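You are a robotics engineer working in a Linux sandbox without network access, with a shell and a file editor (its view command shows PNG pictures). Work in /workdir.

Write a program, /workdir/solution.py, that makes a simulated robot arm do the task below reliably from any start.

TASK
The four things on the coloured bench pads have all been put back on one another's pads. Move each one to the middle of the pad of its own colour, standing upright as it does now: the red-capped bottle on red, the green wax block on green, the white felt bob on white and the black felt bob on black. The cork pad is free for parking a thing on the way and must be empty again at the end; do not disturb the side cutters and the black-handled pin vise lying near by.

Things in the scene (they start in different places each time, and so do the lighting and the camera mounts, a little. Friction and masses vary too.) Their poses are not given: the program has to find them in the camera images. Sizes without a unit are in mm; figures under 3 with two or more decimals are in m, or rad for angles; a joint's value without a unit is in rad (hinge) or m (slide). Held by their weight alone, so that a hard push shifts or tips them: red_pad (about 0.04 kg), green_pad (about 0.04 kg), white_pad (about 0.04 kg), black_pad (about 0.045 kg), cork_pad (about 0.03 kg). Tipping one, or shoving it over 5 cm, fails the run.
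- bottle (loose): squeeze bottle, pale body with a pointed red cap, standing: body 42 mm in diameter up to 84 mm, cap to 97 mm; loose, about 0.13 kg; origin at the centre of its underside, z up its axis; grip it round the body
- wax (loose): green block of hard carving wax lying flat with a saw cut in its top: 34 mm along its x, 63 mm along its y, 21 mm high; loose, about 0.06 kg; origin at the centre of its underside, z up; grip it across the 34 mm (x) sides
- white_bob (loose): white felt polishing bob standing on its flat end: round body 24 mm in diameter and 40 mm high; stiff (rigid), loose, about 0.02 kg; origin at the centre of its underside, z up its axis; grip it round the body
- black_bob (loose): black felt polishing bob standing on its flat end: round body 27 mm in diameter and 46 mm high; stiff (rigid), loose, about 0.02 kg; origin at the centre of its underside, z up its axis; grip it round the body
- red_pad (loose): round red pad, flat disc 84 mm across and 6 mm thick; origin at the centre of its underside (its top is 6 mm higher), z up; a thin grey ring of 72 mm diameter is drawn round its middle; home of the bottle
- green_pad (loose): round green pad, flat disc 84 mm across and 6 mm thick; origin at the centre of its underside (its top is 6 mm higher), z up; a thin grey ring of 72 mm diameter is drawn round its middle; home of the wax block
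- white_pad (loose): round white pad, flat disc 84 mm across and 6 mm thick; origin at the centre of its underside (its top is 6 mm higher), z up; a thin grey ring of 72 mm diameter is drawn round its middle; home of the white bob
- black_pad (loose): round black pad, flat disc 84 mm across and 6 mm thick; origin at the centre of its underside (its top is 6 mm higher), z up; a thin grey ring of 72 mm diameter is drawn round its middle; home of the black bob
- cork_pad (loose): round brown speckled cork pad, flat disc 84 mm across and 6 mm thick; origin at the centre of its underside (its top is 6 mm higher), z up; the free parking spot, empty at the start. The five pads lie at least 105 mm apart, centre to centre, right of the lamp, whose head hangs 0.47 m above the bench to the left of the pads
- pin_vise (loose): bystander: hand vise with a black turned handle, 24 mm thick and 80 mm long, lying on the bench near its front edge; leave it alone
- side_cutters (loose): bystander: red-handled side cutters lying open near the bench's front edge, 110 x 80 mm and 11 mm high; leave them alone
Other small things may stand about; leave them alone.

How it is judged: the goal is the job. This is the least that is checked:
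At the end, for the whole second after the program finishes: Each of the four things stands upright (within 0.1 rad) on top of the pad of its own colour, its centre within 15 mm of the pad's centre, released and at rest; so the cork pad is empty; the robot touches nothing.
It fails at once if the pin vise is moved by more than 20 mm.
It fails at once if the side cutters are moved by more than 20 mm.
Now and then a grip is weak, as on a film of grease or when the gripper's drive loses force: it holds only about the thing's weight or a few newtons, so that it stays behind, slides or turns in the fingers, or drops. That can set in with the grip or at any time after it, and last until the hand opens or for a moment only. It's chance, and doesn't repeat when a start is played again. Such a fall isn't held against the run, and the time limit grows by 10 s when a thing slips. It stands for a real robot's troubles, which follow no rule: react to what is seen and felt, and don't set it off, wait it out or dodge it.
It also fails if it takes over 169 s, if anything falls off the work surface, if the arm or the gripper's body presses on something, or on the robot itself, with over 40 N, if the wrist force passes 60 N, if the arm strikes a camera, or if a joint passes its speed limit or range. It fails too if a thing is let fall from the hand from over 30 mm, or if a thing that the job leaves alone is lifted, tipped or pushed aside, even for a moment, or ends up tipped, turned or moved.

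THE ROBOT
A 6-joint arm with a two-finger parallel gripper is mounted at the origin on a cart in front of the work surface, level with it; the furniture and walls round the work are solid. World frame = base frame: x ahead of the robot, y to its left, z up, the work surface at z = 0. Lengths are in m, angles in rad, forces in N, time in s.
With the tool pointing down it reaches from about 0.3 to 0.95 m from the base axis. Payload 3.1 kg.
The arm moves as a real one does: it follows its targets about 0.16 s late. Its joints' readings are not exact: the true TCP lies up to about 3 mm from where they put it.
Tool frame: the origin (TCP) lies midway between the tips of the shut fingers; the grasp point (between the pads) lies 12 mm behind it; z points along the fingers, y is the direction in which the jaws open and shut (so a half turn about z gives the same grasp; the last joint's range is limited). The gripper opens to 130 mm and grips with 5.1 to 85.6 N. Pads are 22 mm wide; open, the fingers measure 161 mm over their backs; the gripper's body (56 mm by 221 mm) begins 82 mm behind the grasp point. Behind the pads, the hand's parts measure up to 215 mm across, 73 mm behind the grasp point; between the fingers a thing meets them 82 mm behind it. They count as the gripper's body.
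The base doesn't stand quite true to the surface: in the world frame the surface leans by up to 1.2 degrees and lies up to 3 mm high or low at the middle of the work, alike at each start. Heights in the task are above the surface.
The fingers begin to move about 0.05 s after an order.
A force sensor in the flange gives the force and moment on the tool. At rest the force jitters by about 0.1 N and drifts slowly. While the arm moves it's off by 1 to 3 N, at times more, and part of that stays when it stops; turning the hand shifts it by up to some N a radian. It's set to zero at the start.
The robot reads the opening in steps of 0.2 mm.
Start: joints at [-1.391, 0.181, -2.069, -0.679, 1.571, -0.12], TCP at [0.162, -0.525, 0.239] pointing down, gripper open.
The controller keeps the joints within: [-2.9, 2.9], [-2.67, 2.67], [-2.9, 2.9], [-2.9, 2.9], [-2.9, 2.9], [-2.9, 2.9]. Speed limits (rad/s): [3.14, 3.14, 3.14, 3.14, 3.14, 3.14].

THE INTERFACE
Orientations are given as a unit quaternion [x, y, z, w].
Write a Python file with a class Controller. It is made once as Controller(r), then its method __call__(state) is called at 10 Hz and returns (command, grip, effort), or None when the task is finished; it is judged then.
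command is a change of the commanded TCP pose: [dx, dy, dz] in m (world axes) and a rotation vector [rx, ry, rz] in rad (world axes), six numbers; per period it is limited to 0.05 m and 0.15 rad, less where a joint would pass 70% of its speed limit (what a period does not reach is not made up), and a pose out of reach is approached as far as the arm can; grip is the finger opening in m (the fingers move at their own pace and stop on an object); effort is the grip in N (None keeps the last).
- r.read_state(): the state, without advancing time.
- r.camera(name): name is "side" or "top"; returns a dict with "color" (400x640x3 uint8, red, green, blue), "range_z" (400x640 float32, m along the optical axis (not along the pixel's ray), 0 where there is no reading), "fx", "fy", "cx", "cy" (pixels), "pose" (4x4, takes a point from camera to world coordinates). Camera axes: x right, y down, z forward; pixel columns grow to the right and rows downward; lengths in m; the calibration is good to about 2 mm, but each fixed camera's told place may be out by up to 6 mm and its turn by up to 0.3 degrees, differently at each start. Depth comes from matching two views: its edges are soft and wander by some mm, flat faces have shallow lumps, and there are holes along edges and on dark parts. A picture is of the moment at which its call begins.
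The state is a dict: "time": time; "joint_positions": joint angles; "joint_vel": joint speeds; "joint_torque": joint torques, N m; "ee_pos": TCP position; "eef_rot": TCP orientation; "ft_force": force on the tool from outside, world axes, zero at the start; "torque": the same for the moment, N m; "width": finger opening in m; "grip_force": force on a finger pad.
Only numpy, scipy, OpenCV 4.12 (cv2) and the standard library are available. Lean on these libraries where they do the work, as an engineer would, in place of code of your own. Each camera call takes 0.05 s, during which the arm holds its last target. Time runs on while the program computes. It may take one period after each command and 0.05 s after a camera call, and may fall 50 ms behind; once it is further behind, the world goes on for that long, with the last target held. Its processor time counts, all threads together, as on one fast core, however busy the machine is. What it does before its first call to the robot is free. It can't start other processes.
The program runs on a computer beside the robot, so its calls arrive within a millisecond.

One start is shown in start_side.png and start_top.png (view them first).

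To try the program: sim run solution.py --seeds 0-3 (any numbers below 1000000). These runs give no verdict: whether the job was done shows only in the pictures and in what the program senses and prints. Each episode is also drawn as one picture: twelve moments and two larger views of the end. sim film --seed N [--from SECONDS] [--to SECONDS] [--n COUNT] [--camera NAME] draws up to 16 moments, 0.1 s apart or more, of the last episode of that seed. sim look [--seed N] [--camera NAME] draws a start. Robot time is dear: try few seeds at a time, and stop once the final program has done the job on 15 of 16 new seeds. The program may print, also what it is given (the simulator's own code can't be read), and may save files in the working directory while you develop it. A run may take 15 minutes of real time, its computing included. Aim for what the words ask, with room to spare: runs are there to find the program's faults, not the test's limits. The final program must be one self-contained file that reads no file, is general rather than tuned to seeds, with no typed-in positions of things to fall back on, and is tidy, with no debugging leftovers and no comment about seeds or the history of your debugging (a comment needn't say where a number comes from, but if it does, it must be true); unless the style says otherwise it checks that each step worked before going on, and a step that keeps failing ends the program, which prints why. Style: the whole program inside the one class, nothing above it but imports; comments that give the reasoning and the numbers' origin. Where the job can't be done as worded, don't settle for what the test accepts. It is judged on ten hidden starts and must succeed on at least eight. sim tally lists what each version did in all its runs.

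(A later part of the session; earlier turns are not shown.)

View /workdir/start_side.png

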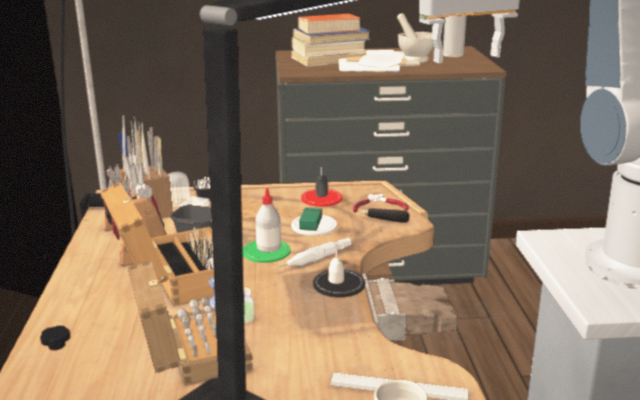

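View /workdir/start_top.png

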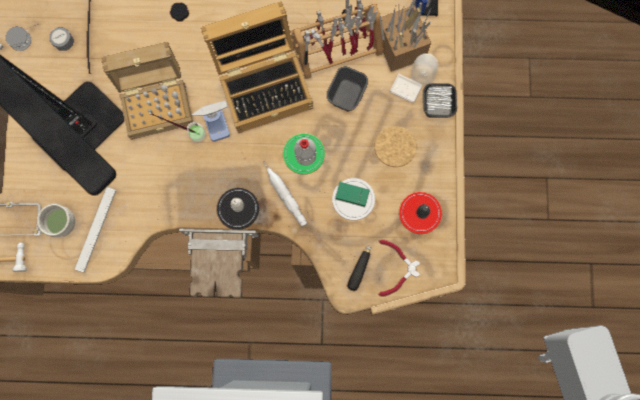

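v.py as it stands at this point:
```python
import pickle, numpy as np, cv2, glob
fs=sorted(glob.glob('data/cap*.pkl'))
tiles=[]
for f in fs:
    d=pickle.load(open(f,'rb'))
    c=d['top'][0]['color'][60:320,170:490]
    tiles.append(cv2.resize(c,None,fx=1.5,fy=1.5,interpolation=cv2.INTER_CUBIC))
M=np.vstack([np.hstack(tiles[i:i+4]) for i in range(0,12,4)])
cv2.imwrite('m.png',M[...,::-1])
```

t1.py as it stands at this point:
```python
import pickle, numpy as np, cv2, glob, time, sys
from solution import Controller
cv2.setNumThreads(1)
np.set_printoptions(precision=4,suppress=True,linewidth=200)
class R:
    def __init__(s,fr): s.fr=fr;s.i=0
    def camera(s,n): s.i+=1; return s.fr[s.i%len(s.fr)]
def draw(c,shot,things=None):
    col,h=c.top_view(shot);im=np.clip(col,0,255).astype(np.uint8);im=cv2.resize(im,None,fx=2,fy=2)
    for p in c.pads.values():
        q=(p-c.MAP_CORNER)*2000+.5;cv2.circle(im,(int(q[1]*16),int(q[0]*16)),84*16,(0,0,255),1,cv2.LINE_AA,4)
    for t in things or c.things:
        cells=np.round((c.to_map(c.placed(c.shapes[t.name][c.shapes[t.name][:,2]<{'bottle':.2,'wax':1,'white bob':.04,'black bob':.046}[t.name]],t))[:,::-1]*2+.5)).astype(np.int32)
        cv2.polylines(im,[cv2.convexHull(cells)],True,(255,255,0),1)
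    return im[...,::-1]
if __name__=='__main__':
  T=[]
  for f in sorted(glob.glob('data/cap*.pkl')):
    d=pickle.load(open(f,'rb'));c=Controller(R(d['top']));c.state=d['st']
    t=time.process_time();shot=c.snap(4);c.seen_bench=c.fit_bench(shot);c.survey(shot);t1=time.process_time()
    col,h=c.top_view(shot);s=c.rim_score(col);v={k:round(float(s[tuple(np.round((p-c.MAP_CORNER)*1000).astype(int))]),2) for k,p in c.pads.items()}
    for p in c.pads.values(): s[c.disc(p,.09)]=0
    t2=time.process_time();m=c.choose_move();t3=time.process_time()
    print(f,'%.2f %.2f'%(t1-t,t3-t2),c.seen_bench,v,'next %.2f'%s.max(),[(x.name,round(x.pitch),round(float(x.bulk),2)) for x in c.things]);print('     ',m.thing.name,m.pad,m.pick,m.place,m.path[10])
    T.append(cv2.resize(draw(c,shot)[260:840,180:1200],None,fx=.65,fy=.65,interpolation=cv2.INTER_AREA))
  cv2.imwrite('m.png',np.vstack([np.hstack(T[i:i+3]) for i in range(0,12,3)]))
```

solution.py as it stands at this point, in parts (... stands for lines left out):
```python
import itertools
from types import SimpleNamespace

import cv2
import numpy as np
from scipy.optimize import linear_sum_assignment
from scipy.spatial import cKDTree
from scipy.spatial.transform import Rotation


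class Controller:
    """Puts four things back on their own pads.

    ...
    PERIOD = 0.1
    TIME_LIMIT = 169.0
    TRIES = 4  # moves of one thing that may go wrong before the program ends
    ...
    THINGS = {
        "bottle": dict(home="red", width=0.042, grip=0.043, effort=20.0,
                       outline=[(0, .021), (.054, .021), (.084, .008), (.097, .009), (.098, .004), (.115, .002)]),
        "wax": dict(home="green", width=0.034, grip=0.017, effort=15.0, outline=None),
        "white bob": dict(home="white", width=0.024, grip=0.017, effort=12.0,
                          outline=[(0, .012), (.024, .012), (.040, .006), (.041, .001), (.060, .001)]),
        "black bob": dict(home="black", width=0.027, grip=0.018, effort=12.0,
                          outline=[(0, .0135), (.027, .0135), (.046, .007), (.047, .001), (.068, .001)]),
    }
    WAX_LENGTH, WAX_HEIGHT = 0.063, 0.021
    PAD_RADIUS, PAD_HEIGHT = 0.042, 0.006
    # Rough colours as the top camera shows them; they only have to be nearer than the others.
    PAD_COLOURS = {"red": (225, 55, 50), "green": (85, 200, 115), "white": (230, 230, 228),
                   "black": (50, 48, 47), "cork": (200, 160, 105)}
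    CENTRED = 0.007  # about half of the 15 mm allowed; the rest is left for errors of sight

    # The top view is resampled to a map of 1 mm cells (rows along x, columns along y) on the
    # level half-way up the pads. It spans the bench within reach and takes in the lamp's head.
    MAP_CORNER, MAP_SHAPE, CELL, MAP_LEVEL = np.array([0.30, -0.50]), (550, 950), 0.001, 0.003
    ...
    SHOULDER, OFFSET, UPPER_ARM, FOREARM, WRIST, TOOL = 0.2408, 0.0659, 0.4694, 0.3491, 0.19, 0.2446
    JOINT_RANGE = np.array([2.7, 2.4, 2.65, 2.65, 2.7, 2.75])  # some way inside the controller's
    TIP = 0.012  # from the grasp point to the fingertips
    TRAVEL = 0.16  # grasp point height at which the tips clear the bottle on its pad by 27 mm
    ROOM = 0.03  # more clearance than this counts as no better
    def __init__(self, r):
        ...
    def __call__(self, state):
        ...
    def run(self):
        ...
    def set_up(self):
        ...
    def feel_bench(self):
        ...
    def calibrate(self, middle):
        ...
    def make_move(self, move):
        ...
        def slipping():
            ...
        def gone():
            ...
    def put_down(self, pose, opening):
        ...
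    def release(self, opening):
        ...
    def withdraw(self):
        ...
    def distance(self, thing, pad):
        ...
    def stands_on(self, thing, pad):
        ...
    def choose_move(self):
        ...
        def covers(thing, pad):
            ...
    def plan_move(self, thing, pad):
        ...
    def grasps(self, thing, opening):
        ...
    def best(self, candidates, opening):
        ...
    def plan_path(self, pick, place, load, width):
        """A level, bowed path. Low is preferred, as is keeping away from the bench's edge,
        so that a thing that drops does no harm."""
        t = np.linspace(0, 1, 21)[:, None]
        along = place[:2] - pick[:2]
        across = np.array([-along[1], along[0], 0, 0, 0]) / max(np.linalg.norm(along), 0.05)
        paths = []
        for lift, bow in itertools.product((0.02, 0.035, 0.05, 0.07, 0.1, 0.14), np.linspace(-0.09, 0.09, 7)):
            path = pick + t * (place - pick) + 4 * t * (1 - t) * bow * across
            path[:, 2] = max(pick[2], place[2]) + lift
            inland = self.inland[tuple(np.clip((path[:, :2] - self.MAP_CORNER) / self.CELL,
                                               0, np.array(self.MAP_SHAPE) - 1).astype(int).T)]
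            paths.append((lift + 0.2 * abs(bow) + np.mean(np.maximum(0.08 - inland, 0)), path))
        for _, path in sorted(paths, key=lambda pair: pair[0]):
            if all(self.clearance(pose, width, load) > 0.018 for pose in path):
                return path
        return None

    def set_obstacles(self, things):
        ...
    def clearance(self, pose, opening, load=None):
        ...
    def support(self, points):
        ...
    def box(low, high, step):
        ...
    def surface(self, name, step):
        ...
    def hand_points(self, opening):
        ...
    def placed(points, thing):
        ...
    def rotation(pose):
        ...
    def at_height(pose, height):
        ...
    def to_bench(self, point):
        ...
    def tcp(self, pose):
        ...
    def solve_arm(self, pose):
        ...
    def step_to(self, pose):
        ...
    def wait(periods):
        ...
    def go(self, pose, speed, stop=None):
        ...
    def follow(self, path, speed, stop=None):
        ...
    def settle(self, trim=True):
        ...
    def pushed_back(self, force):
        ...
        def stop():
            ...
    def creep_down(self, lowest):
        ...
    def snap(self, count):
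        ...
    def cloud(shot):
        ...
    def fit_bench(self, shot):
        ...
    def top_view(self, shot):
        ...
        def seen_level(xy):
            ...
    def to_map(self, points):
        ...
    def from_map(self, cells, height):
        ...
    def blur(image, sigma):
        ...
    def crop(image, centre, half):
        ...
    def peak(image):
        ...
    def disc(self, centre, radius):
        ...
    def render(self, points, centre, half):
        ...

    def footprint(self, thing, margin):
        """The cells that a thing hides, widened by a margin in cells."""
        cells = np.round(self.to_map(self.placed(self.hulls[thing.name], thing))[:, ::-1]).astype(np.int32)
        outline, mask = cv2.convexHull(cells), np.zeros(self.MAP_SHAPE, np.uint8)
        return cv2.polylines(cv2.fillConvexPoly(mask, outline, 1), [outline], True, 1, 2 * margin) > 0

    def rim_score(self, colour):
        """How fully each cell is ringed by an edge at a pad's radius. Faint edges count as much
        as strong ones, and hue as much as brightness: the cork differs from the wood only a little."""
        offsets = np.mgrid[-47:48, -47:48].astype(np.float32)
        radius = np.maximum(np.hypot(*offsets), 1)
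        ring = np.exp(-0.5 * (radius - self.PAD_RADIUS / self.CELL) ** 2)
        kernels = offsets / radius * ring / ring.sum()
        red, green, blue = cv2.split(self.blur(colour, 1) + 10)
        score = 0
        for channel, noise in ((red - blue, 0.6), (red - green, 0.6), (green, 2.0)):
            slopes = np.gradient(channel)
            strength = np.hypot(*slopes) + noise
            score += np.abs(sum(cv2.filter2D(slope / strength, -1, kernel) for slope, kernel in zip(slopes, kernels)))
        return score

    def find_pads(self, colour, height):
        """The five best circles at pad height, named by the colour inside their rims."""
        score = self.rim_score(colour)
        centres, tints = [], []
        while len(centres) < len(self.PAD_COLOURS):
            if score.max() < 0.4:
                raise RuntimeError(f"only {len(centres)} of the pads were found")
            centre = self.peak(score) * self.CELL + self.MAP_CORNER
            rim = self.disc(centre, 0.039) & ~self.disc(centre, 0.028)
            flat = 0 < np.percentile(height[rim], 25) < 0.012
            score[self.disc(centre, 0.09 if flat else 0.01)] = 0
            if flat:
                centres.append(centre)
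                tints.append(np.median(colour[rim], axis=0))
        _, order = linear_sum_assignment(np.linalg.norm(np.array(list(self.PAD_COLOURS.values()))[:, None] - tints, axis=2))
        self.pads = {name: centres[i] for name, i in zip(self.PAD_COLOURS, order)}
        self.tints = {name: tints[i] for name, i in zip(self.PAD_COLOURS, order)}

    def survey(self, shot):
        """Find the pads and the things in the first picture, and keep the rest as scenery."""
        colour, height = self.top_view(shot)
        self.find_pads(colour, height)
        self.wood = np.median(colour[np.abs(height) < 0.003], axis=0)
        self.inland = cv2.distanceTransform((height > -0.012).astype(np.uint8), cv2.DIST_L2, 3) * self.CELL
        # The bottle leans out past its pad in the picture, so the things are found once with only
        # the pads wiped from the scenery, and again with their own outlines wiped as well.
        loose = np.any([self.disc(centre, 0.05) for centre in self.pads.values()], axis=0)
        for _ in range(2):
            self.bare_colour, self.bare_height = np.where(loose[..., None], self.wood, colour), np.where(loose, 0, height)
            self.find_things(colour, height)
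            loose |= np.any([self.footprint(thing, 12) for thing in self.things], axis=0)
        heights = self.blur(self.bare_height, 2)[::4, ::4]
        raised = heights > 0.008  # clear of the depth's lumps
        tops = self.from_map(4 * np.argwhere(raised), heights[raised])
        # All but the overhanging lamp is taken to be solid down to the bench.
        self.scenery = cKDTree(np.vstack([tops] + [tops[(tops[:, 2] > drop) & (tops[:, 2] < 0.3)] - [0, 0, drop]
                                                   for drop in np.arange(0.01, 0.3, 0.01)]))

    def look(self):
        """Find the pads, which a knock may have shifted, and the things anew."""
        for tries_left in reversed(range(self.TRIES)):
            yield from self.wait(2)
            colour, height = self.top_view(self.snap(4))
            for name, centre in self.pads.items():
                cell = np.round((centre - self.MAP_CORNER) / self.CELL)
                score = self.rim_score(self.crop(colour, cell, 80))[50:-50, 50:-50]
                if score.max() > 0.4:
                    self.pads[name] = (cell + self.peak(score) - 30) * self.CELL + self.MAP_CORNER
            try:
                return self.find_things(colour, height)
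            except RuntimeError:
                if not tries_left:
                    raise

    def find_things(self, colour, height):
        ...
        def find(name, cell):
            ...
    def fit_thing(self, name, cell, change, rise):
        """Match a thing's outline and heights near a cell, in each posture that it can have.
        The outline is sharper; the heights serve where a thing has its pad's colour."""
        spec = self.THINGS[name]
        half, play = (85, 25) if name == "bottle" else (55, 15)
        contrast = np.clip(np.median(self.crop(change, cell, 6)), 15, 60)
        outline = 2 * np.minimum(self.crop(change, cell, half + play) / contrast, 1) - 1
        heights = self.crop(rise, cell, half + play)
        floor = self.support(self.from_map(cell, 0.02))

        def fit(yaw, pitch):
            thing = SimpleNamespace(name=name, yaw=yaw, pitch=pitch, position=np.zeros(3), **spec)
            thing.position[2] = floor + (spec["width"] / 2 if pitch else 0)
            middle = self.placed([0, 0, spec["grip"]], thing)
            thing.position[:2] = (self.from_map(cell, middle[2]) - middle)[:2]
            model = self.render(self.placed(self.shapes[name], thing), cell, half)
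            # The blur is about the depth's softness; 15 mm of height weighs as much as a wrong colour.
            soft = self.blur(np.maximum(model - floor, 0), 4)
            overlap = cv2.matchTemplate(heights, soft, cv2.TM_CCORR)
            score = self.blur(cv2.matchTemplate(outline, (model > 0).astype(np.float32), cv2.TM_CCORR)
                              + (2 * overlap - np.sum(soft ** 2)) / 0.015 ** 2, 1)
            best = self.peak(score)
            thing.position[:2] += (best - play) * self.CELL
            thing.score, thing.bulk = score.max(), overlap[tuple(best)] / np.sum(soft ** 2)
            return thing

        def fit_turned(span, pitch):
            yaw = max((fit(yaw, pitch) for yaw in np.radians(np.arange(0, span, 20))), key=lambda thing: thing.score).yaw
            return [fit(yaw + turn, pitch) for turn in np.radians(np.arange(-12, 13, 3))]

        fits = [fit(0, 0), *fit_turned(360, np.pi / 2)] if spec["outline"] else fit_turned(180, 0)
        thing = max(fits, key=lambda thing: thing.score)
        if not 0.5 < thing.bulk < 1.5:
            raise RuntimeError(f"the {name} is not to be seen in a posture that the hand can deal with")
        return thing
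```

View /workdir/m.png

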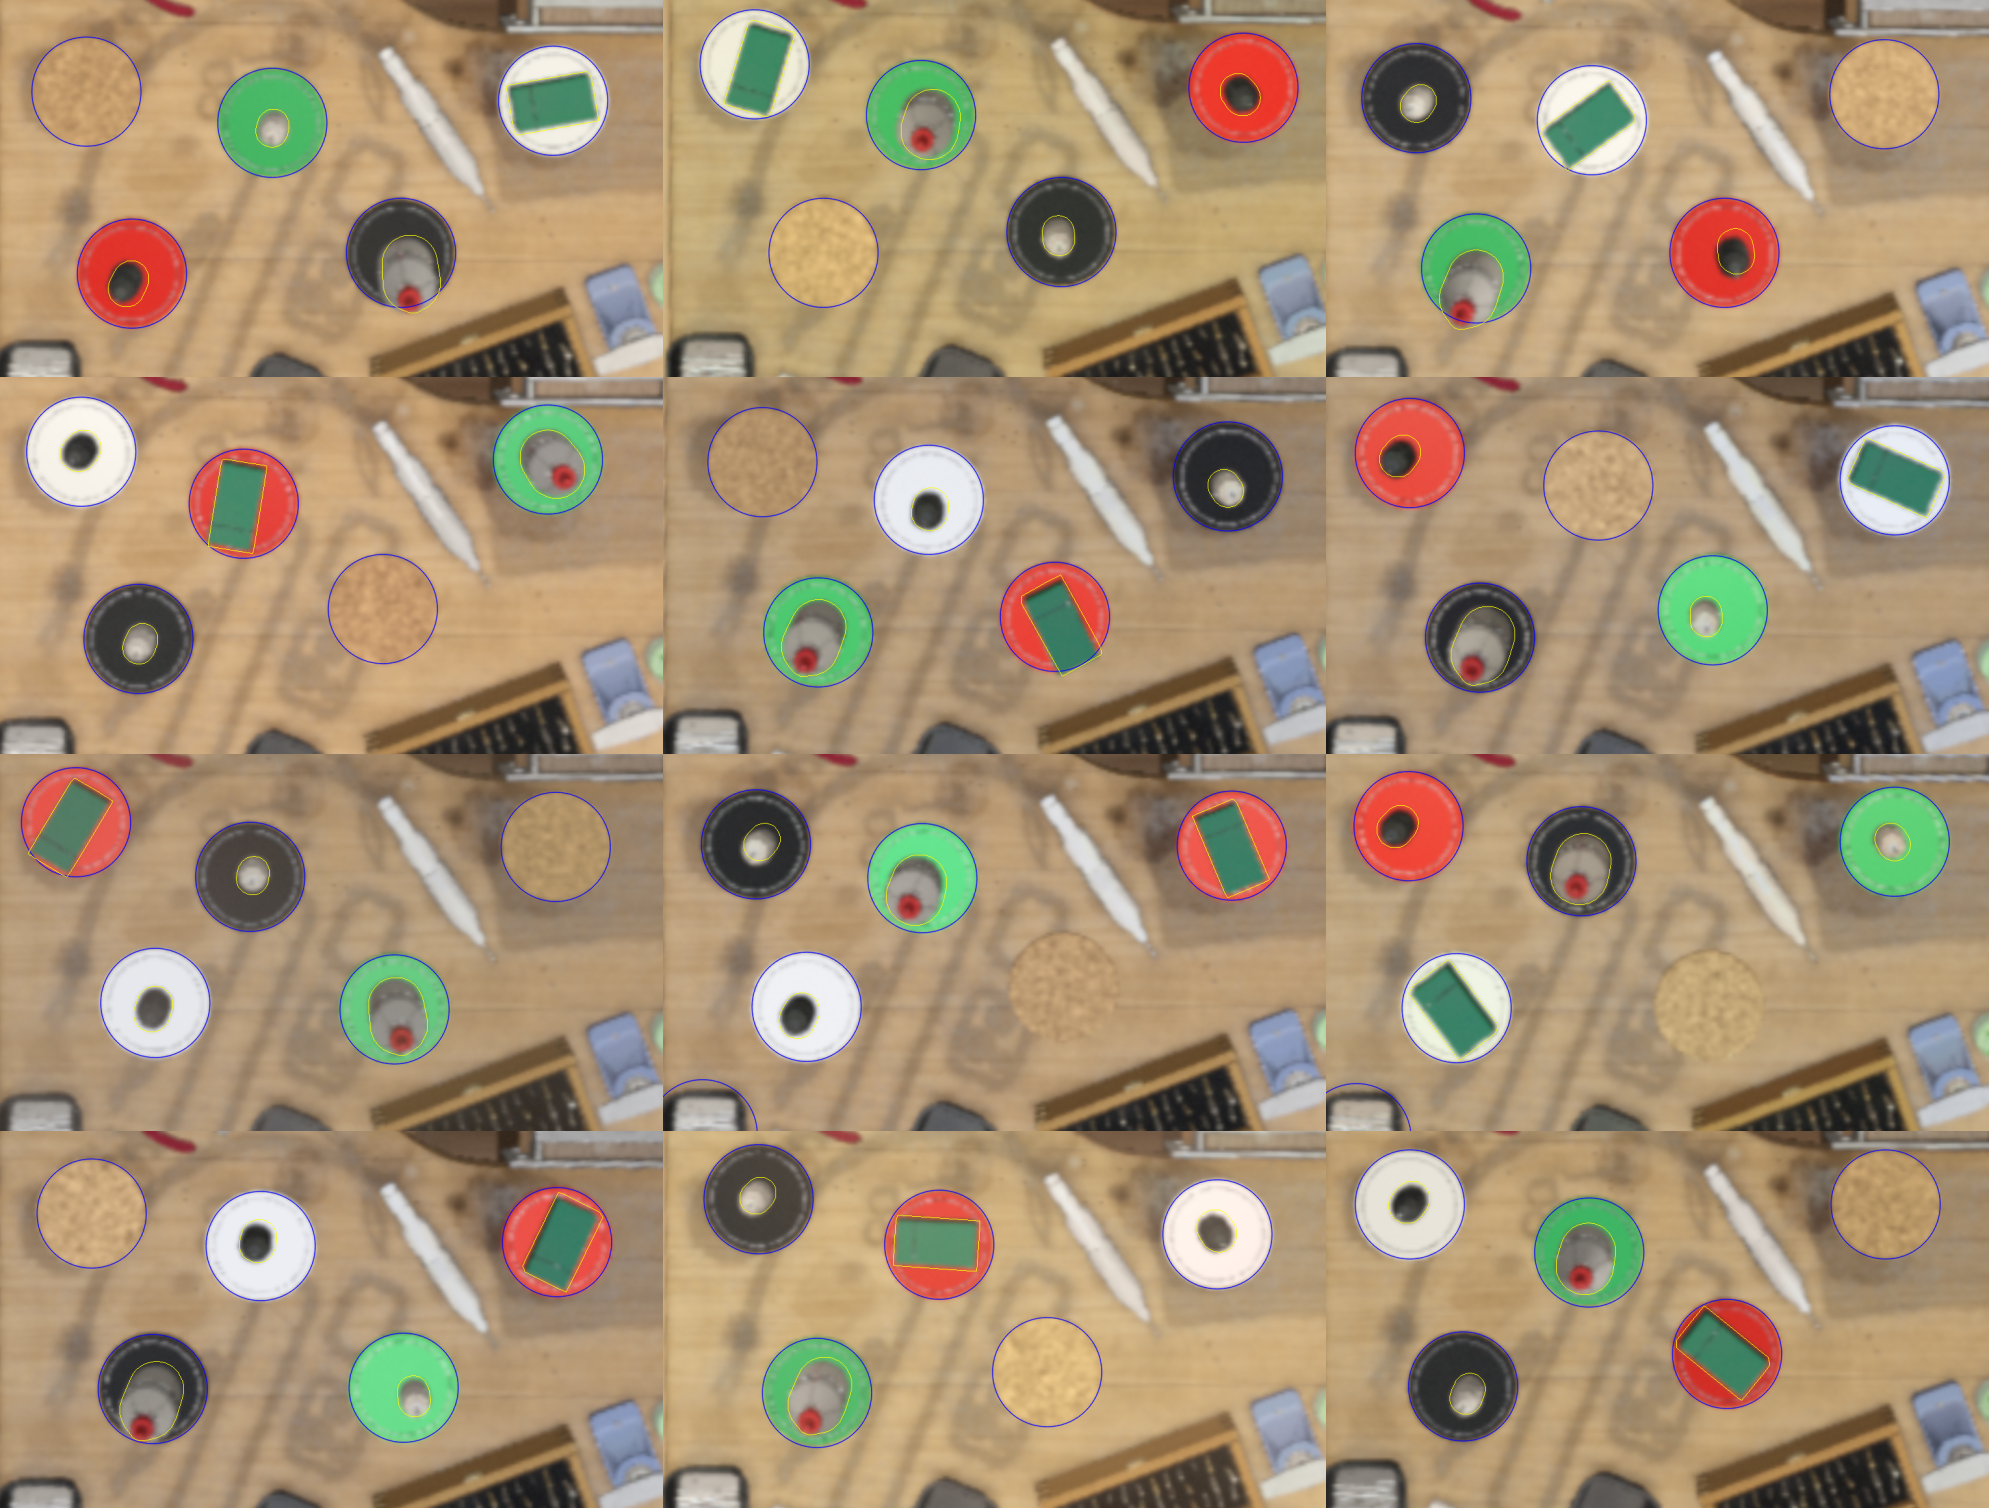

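```bash
cd /workdir; cat > ed1.py <<'E'
s=open('solution.py').read()
a=s.index('    def find_pads('); b=s.index('    def survey(')
s=s[:a]+'''    def find_pads(self, colour, height):
        """Match the pads to the ten best circles, by rim, colour and height together."""
        score = self.rim_score(colour)
        centres, tints, doubts = [], [], []
        for _ in range(10):
            centre = self.peak(score) * self.CELL + self.MAP_CORNER
            rim = self.disc(centre, 0.039) & ~self.disc(centre, 0.028)
            centres.append(centre)
            tints.append(np.median(colour[rim], axis=0))
            # In units of colour. The low percentile looks past a thing standing on the pad.
            doubts.append(40 * (3 - score.max()) + 15e3 * abs(np.percentile(height[rim], 30) - self.PAD_HEIGHT))
            score[self.disc(centre, 0.06)] = 0
        costs = np.linalg.norm(np.array(list(self.PAD_COLOURS.values()))[:, None] - tints, axis=2) + doubts
        rows, order = linear_sum_assignment(costs)
        self.dbg = costs, order
        if costs[rows, order].max() > 200:
            raise RuntimeError("the five pads were not all found")
        self.pads = {name: centres[i] for name, i in zip(self.PAD_COLOURS, order)}
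        self.tints = {name: tints[i] for name, i in zip(self.PAD_COLOURS, order)}

'''+s[b:]
open('solution.py','w').write(s)
E
python3 ed1.py
cat > t2.py <<'E'
from t1 import *
import cProfile,pstats
for f in sorted(glob.glob('data/cap*.pkl')):
    d=pickle.load(open(f,'rb'));c=Controller(R(d['top']));c.state=d['st']
    shot=c.snap(4);c.seen_bench=c.fit_bench(shot);c.find_pads(*c.top_view(shot));co,o=c.dbg
    print(co[range(5),o].round(),np.delete(co,o,1).min(1).round())
cProfile.run('c.survey(shot)','prof');pstats.Stats('prof').sort_stats('tottime').print_stats(14)
E
OPENBLAS_NUM_THREADS=1 python3 t2.py
```

```text
[45. 82. 26. 70. 86.] [254. 221. 250. 206. 157.]
[ 46.  43.  45.  66. 119.] [250. 220. 232. 225. 155.]
[57. 77. 65. 67. 85.] [245. 206. 245. 108. 179.]
[ 64.  30.  54. 110.  88.] [250. 218. 261. 190. 152.]
[ 76.  47.  39.  51. 135.] [241. 206. 261. 118. 164.]
[102.  63.  43.  83.  80.] [260. 184. 226. 195. 171.]
[92. 41. 24. 84. 90.] [294. 224. 278. 146. 208.]
[ 82.  57.  69.  56. 126.] [243. 175. 213. 225. 151.]
[75. 56. 53. 62. 98.] [265. 199. 246. 212. 179.]
[ 80.  90.  67. 109. 105.] [276. 212. 256. 209. 197.]
[ 68.  52.  84. 101. 123.] [263. 200. 201. 115. 158.]
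[59. 77. 95. 46. 73.] [286. 217. 278. 229. 196.]
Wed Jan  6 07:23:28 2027    prof

         20641 function calls (20633 primitive calls) in 3.654 seconds

   Ordered by: internal time
   List reduced from 230 to 14 due to restriction <14>

   ncalls  tottime  percall  cumtime  percall filename:lineno(function)
      408    2.549    0.006    2.549    0.006 {matchTemplate}
        6    0.579    0.096    0.579    0.096 {filter2D}
      418    0.114    0.000    0.114    0.000 {GaussianBlur}
      204    0.037    0.000    0.037    0.000 {method 'at' of 'numpy.ufunc' objects}
      204    0.032    0.000    2.770    0.014 /workdir/solution.py:682(fit)
      755    0.029    0.000    0.029    0.000 {method 'reduce' of 'numpy.ufunc' objects}
      424    0.029    0.000    0.033    0.000 /workdir/solution.py:377(placed)
        1    0.029    0.029    3.653    3.653 /workdir/solution.py:606(survey)
        1    0.027    0.027    0.058    0.058 /workdir/solution.py:514(top_view)
        2    0.026    0.013    2.915    1.457 /workdir/solution.py:642(find_things)
        1    0.020    0.020    0.635    0.635 /workdir/solution.py:586(find_pads)
      220    0.013    0.000    0.013    0.000 /workdir/solution.py:529(to_map)
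      206    0.013    0.000    0.013    0.000 {morphologyEx}
```

```bash
cd /workdir; cat > t3.py <<'E'
from t1 import *
from scipy.signal import fftconvolve
off=np.mgrid[-47:48,-47:48].astype(np.float32);rad=np.maximum(np.hypot(*off),1);ring=np.exp(-.5*(rad-42)**2);K=off/rad*ring/ring.sum()
for f in sorted(glob.glob('data/cap*.pkl')):
    d=pickle.load(open(f,'rb'));c=Controller(R(d['top']));c.state=d['st']
    shot=c.snap(4);c.seen_bench=c.fit_bench(shot);col,h=c.top_view(shot);c.find_pads(col,h)
    r,g,b=cv2.split(c.blur(col,1)+10);out=[]
    t=time.process_time()
    for ch,n in (((r-b)/(r+b),.002),((r-g)/(r+g),.001),(g,2.)):
        sl=np.array(np.gradient(ch));sl/=np.hypot(*sl)+n
        out.append(fftconvolve(sl,K,'same',axes=(1,2)).sum(0))
    t=time.process_time()-t
    s=sum(abs(o) for o in out);L=[]
    for k in range(8):
        p=c.peak(s);xy=p*.001+c.MAP_CORNER;nm=[n for n,q in c.pads.items() if np.linalg.norm(q-xy)<.01];rim=c.disc(xy,.039)&~c.disc(xy,.028)
        L.append('%s %.2f(%.2f) h%.1f'%(nm[0] if nm else '-',s.max(),out[0][tuple(p)],1000*np.median(h[rim])));s[c.disc(xy,.06)]=0
    print('%.2f'%t,' | '.join(L))
E
OPENBLAS_NUM_THREADS=1 python3 t3.py
```

```text
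0.18 red 2.83(0.96) h5.2 | white 2.75(-0.92) h7.8 | green 2.38(-0.95) h4.3 | black 2.02(-0.69) h7.4 | cork 1.55(0.75) h5.3 | - 1.44(-0.52) h19.3 | - 1.30(-0.56) h14.5 | - 1.26(-0.49) h14.1
0.09 red 2.76(0.95) h5.6 | white 2.70(-0.93) h7.3 | green 2.52(-0.94) h7.5 | black 2.30(-0.79) h5.0 | cork 1.89(0.79) h3.7 | - 1.47(-0.55) h19.8 | - 1.36(-0.58) h15.5 | - 1.35(-0.51) h16.3
0.09 red 2.83(0.96) h4.9 | white 2.66(-0.92) h6.0 | black 2.47(-0.86) h5.2 | green 2.07(-0.81) h5.7 | cork 2.00(0.77) h4.1 | - 1.45(-0.53) h16.8 | - 1.34(-0.51) h15.0 | - 1.34(-0.55) h17.8
0.09 green 2.77(-0.95) h7.2 | red 2.74(0.92) h7.3 | white 2.74(-0.93) h5.2 | black 2.38(-0.83) h4.8 | cork 1.94(0.80) h5.2 | - 1.52(-0.56) h18.8 | - 1.31(-0.55) h14.8 | - 1.24(-0.48) h17.0
0.09 green 2.74(-0.95) h5.7 | white 2.73(-0.93) h6.1 | black 2.53(-0.88) h5.7 | red 2.23(0.69) h7.6 | cork 1.73(0.79) h3.1 | - 1.36(-0.50) h20.1 | - 1.27(-0.55) h12.0 | - 1.26(-0.47) h15.7
0.09 green 2.77(-0.95) h5.3 | white 2.69(-0.89) h6.4 | red 2.66(0.93) h3.9 | black 2.41(-0.84) h6.3 | cork 1.72(0.71) h5.3 | - 1.35(-0.51) h17.7 | - 1.31(-0.55) h17.3 | - 1.23(-0.44) h14.1
0.09 green 2.74(-0.95) h7.9 | white 2.72(-0.93) h6.6 | red 2.55(0.89) h6.7 | black 2.38(-0.84) h6.0 | cork 1.92(0.81) h5.0 | - 1.34(-0.52) h17.8 | - 1.32(-0.57) h14.0 | - 1.15(0.44) h1.2
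0.15 green 2.79(-0.96) h7.8 | white 2.74(-0.94) h3.7 | red 2.53(0.93) h7.7 | black 2.39(-0.82) h5.4 | cork 1.49(0.72) h4.2 | - 1.36(-0.48) h18.6 | - 1.28(-0.48) h15.5 | - 1.25(-0.55) h11.7
0.09 green 2.79(-0.95) h5.2 | red 2.72(0.94) h5.1 | white 2.71(-0.92) h6.4 | black 2.46(-0.85) h7.2 | - 1.43(-0.55) h15.1 | - 1.37(-0.58) h12.7 | cork 1.33(0.73) h6.0 | - 1.26(-0.48) h20.0
0.11 green 2.79(-0.96) h4.3 | white 2.73(-0.93) h5.0 | red 2.46(0.92) h7.6 | black 2.19(-0.75) h6.4 | cork 1.71(0.70) h3.8 | - 1.39(-0.50) h21.9 | - 1.38(-0.54) h17.0 | - 1.31(-0.54) h12.5
0.09 red 2.80(0.95) h8.4 | white 2.67(-0.91) h4.1 | green 2.46(-0.93) h7.7 | black 2.22(-0.80) h4.6 | cork 1.63(0.78) h4.6 | - 1.42(-0.54) h19.0 | - 1.32(-0.57) h9.7 | - 1.22(-0.44) h18.3
0.09 red 2.83(0.96) h7.2 | white 2.72(-0.93) h3.0 | green 2.52(-0.95) h5.1 | black 2.30(-0.81) h5.9 | cork 1.93(0.80) h4.7 | - 1.41(-0.54) h16.6 | - 1.41(-0.55) h20.2 | - 1.35(-0.57) h13.0
```

```bash
cd /workdir; cat > ed2.py <<'E'
s=open('solution.py').read()
a=s.index('    def rim_score('); b=s.index('    def survey(')
s=s[:a]+'''    def rim_score(self, colour):
        """How fully each cell is ringed by a change of hue at a pad's radius: 1 for a disc warmer
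        than the wood, -1 for a cooler one. Faint edges count nearly as much as strong ones,
        since the cork differs from the wood only a little."""
        offsets = np.mgrid[-47:48, -47:48].astype(np.float32)
        radius = np.maximum(np.hypot(*offsets), 1)
        ring = np.exp(-0.5 * (radius - self.PAD_RADIUS / self.CELL) ** 2)
        red, _, blue = cv2.split(self.blur(colour, 1) + 10)
        slopes = np.array(np.gradient((red - blue) / (red + blue)))
        slopes /= np.hypot(*slopes) + 0.002
        return fftconvolve(slopes, offsets / radius * ring / ring.sum(), "same", axes=(1, 2)).sum(axis=0)

    def find_pads(self, colour, height):
        """Match the pads to the ten best circles, by colour, rim and height together."""
        score = self.rim_score(colour)
        nominal = np.array([pad["colour"] for pad in self.PADS.values()])
        warmth = np.array([pad["warmth"] for pad in self.PADS.values()])
        centres, tints, costs = [], [], []
        for _ in range(10):
            cell = self.peak(np.abs(score))
            centres.append(cell * self.CELL + self.MAP_CORNER)
            border = self.disc(centres[-1], 0.039) & ~self.disc(centres[-1], 0.028)
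            tints.append(np.median(colour[border], axis=0))
            # A tenth of the rim missing, or 3 mm of height, weighs as much as 30 steps of colour.
            costs.append(np.linalg.norm(nominal - tints[-1], axis=1) + 300 * (1 - warmth * score[tuple(cell)])
                         + 1e4 * abs(np.median(height[border]) - self.PAD_HEIGHT))
            score[self.disc(centres[-1], 0.06)] = 0
        costs = np.transpose(costs)
        rows, order = linear_sum_assignment(costs)
        self.dbg = costs, order
        if costs[rows, order].max() > 220:
            raise RuntimeError("the five pads were not all found")
        self.pads = {name: centres[i] for name, i in zip(self.PADS, order)}
        self.tints = {name: tints[i] for name, i in zip(self.PADS, order)}

'''+s[b:]
a=s.index('    # Rough colours as'); b=s.index('    CENTRED =')
s=s[:a]+'''    # Rough colours as the top camera shows them, and whether that is warmer than the bench's wood.
    PADS = {"red": dict(colour=(225, 55, 50), warmth=1), "green": dict(colour=(85, 200, 115), warmth=-1),
            "white": dict(colour=(230, 230, 228), warmth=-1), "black": dict(colour=(50, 48, 47), warmth=-1),
            "cork": dict(colour=(200, 160, 105), warmth=1)}
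'''+s[b:]
s=s.replace('''score = self.rim_score(self.crop(colour, cell, 80))[50:-50, 50:-50]
                if score.max() > 0.4:''','''score = self.PADS[name]["warmth"] * self.rim_score(self.crop(colour, cell, 80))[50:-50, 50:-50]
                if score.max() > 0.5:''')
s=s.replace('from scipy.spatial import cKD','from scipy.signal import fftconvolve\nfrom scipy.spatial import cKD')
a=s.index('        half, play = (85'); b=s.index('        def fit_turned')
s=s[:a]+'''        half, play = (80, 25) if name == "bottle" else (55, 15)
        contrast = np.clip(np.median(self.crop(change, cell, 6)), 15, 80)
        outline = 2 * np.minimum(self.crop(change, cell, half + play) / contrast, 1) - 1
        seen = np.array([outline, self.crop(rise, cell, half + play)], np.float32)
        floor = float(self.support(self.from_map(cell, 0.02)))

        def fit(yaw, pitch):
            thing = SimpleNamespace(name=name, yaw=yaw, pitch=pitch, position=np.zeros(3), **spec)
            thing.position[2] = floor + (spec["width"] / 2 if pitch else 0)
            middle = self.placed([0, 0, spec["grip"]], thing)
            thing.position[:2] = (self.from_map(cell, middle[2]) - middle)[:2]
            model = self.render(self.placed(self.shapes[name], thing), cell, half)
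            soft = self.blur(np.maximum(model - floor, 0), 4)  # about as soft as the camera's depth
            cover, overlap = fftconvolve(seen, np.array([model > 0, soft])[:, ::-1, ::-1], "valid", axes=(1, 2))
            misfit = np.sum(soft ** 2) - 2 * overlap
            # A wrong colour weighs as much as 15 mm of height in choosing the posture, and as
            # much as 40 mm in placing the thing, because the depth's edges wander.
            best = tuple(self.peak(self.blur(cover - misfit / 0.04 ** 2, 1)))
            thing.position[:2] += (np.array(best) - play) * self.CELL
            thing.score, thing.bulk = cover[best] - misfit[best] / 0.015 ** 2, overlap[best] / np.sum(soft ** 2)
            return thing

'''+s[b:]
s=s.replace("+ np.mean(np.maximum(0.08 - inland, 0))","+ 3 * np.mean(np.maximum(0.08 - inland, 0))")
open('solution.py','w').write(s)
E
python3 ed2.py; export OPENBLAS_NUM_THREADS=1; python3 t2.py | head -28; python3 t1.py | cut -c1-40,120-300
```

View /workdir/m.png

```text
[ 32.  54.  52. 148.  89.] [532. 317. 385. 322. 539.]
[ 33.  49.  57. 100. 103.] [519. 319. 380. 314. 531.]
[ 39.  79.  37.  70. 111.] [349. 338. 356. 297. 233.]
[80. 47. 45. 99. 77.] [535. 331. 396. 302. 539.]
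[150.  25.  28.  54. 113.] [547. 277. 303. 339. 563.]
[ 85.  48.  45.  89. 112.] [540. 343. 410. 406. 555.]
[ 99.  60.  33. 100.  94.] [333. 341. 394. 367. 258.]
[ 98.  72.  55.  78. 118.] [526. 333. 381. 330. 539.]
[63. 42. 40. 96. 93.] [538. 324. 379. 318. 557.]
[ 96.  71.  43. 120. 131.] [559. 347. 390. 332. 577.]
[ 87.  55.  67. 122. 116.] [548. 325. 328. 320. 537.]
[54. 50. 70. 77. 89.] [538. 338. 404. 318. 553.]
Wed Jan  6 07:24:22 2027    prof

         67311 function calls (67177 primitive calls) in 0.973 seconds

   Ordered by: internal time
   List reduced from 253 to 14 due to restriction <14>

   ncalls  tottime  percall  cumtime  percall filename:lineno(function)
      410    0.255    0.001    0.255    0.001 {built-in method scipy.fft._pocketfft.pypocketfft.r2c}
      205    0.141    0.001    0.141    0.001 {built-in method scipy.fft._pocketfft.pypocketfft.c2r}
      418    0.110    0.000    0.110    0.000 {GaussianBlur}
      204    0.038    0.000    0.038    0.000 {method 'at' of 'numpy.ufunc' objects}
        1    0.028    0.028    0.061    0.061 /workdir/solution.py:516(top_view)
      511    0.028    0.000    0.028    0.000 {method 'reduce' of 'numpy.ufunc' objects}
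        1    0.026    0.026    0.973    0.973 /workdir/solution.py:608(survey)
        2    0.026    0.013    0.806    0.403 /workdir/solution.py:644(find_things)
data/cap00.pkl 1.24 0.33 [ 0.001  -0.009: 0.75} next 0.50 [('bottle', 0, 1.0), ('wax', 0, 0.96), ('black bob', 0, 0.83), ('white bob', 0, 0.92)]
      wax cork [ 0.5053  0.0127  0.023  073  -1.3963  0.    ]
data/cap01.pkl 1.44 0.10 [-0.0004 -0.005: 0.81} next 0.51 [('bottle', 0, 1.03), ('wax', 0, 0.89), ('black bob', 0, 0.91), ('white bob', 0, 0.78)]
      wax cork [ 0.4797 -0.3341  0.023  058  -0.2967  0.    ]
data/cap02.pkl 1.14 0.19 [ 0.0063 -0.007: 0.77} next 0.48 [('bottle', 0, 0.97), ('wax', 0, 0.88), ('black bob', 0, 0.83), ('white bob', 0, 0.8)]
      wax cork [ 0.5229 -0.207   0.023  073  -0.9425  0.    ]
data/cap03.pkl 1.11 0.10 [ 0.0026 -0.013: 0.8} next 0.49 [('bottle', 0, 1.01), ('wax', 0, 0.9), ('black bob', 0, 0.82), ('white bob', 0, 0.83)]
      wax cork [ 0.525  -0.2278  0.023  043  -0.1571  0.    ]
data/cap04.pkl 1.19 0.28 [-0.0004 -0.007: 0.8} next 0.51 [('bottle', 0, 0.94), ('wax', 0, 0.85), ('black bob', 0, 0.92), ('white bob', 0, 0.93)]
      wax cork [ 0.6168 -0.1055  0.023  073   0.5061  0.    ]
data/cap05.pkl 1.16 0.15 [ 0.0033 -0.009: 0.72} next 0.49 [('bottle', 0, 0.97), ('wax', 0, 0.8), ('black bob', 0, 0.79), ('white bob', 0, 0.81)]
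      wax cork [0.504  0.0253 0.023  1.1 1.2828  0.    ]
data/cap06.pkl 1.05 0.21 [ 0.0053 -0.012: 0.81} next 0.44 [('bottle', 0, 1.02), ('wax', 0, 0.97), ('black bob', 0, 0.9), ('white bob', 0, 0.79)]
      wax cork [ 0.4825 -0.3541  0.023  073  -0.5411  0.    ]
data/cap07.pkl 1.13 0.15 [ 0.0078 -0.009: 0.72} next 0.52 [('bottle', 0, 0.96), ('wax', 0, 1.03), ('black bob', 0, 0.62), ('white bob', 0, 0.69)]
      wax cork [0.4993 0.0245 0.023  0.4 0.2705  0.    ]
data/cap08.pkl 1.11 0.09 [-0.0009 -0.010: 0.75} next 0.52 [('bottle', 0, 1.01), ('wax', 0, 0.87), ('black bob', 0, 0.79), ('white bob', 0, 0.91)]
      wax cork [ 0.6222 -0.3104  0.023  043   0.6458  0.    ]
data/cap09.pkl 1.09 0.35 [ 0.0052 -0.010: 0.7} next 0.49 [('bottle', 0, 1.0), ('wax', 0, 0.96), ('black bob', 0, 0.88), ('white bob', 0, 0.76)]
      wax cork [ 0.5119  0.0195  0.023  123  -0.4538  0.    ]
data/cap10.pkl 1.09 0.09 [ 0.0042 -0.004 0.78} next 0.44 [('bottle', 0, 0.91), ('wax', 0, 0.88), ('black bob', 0, 0.83), ('white bob', 0, 0.75)]
      wax cork [ 0.5121 -0.1993  0.023  043  -1.6406  0.    ]
data/cap11.pkl 1.08 0.12 [ 0.0015 -0.009: 0.8} next 0.50 [('bottle', 0, 0.98), ('wax', 0, 0.95), ('black bob', 0, 0.73), ('white bob', 0, 0.82)]
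      wax cork [ 0.5955 -0.1057  0.023   0.8901  0.    ]
```

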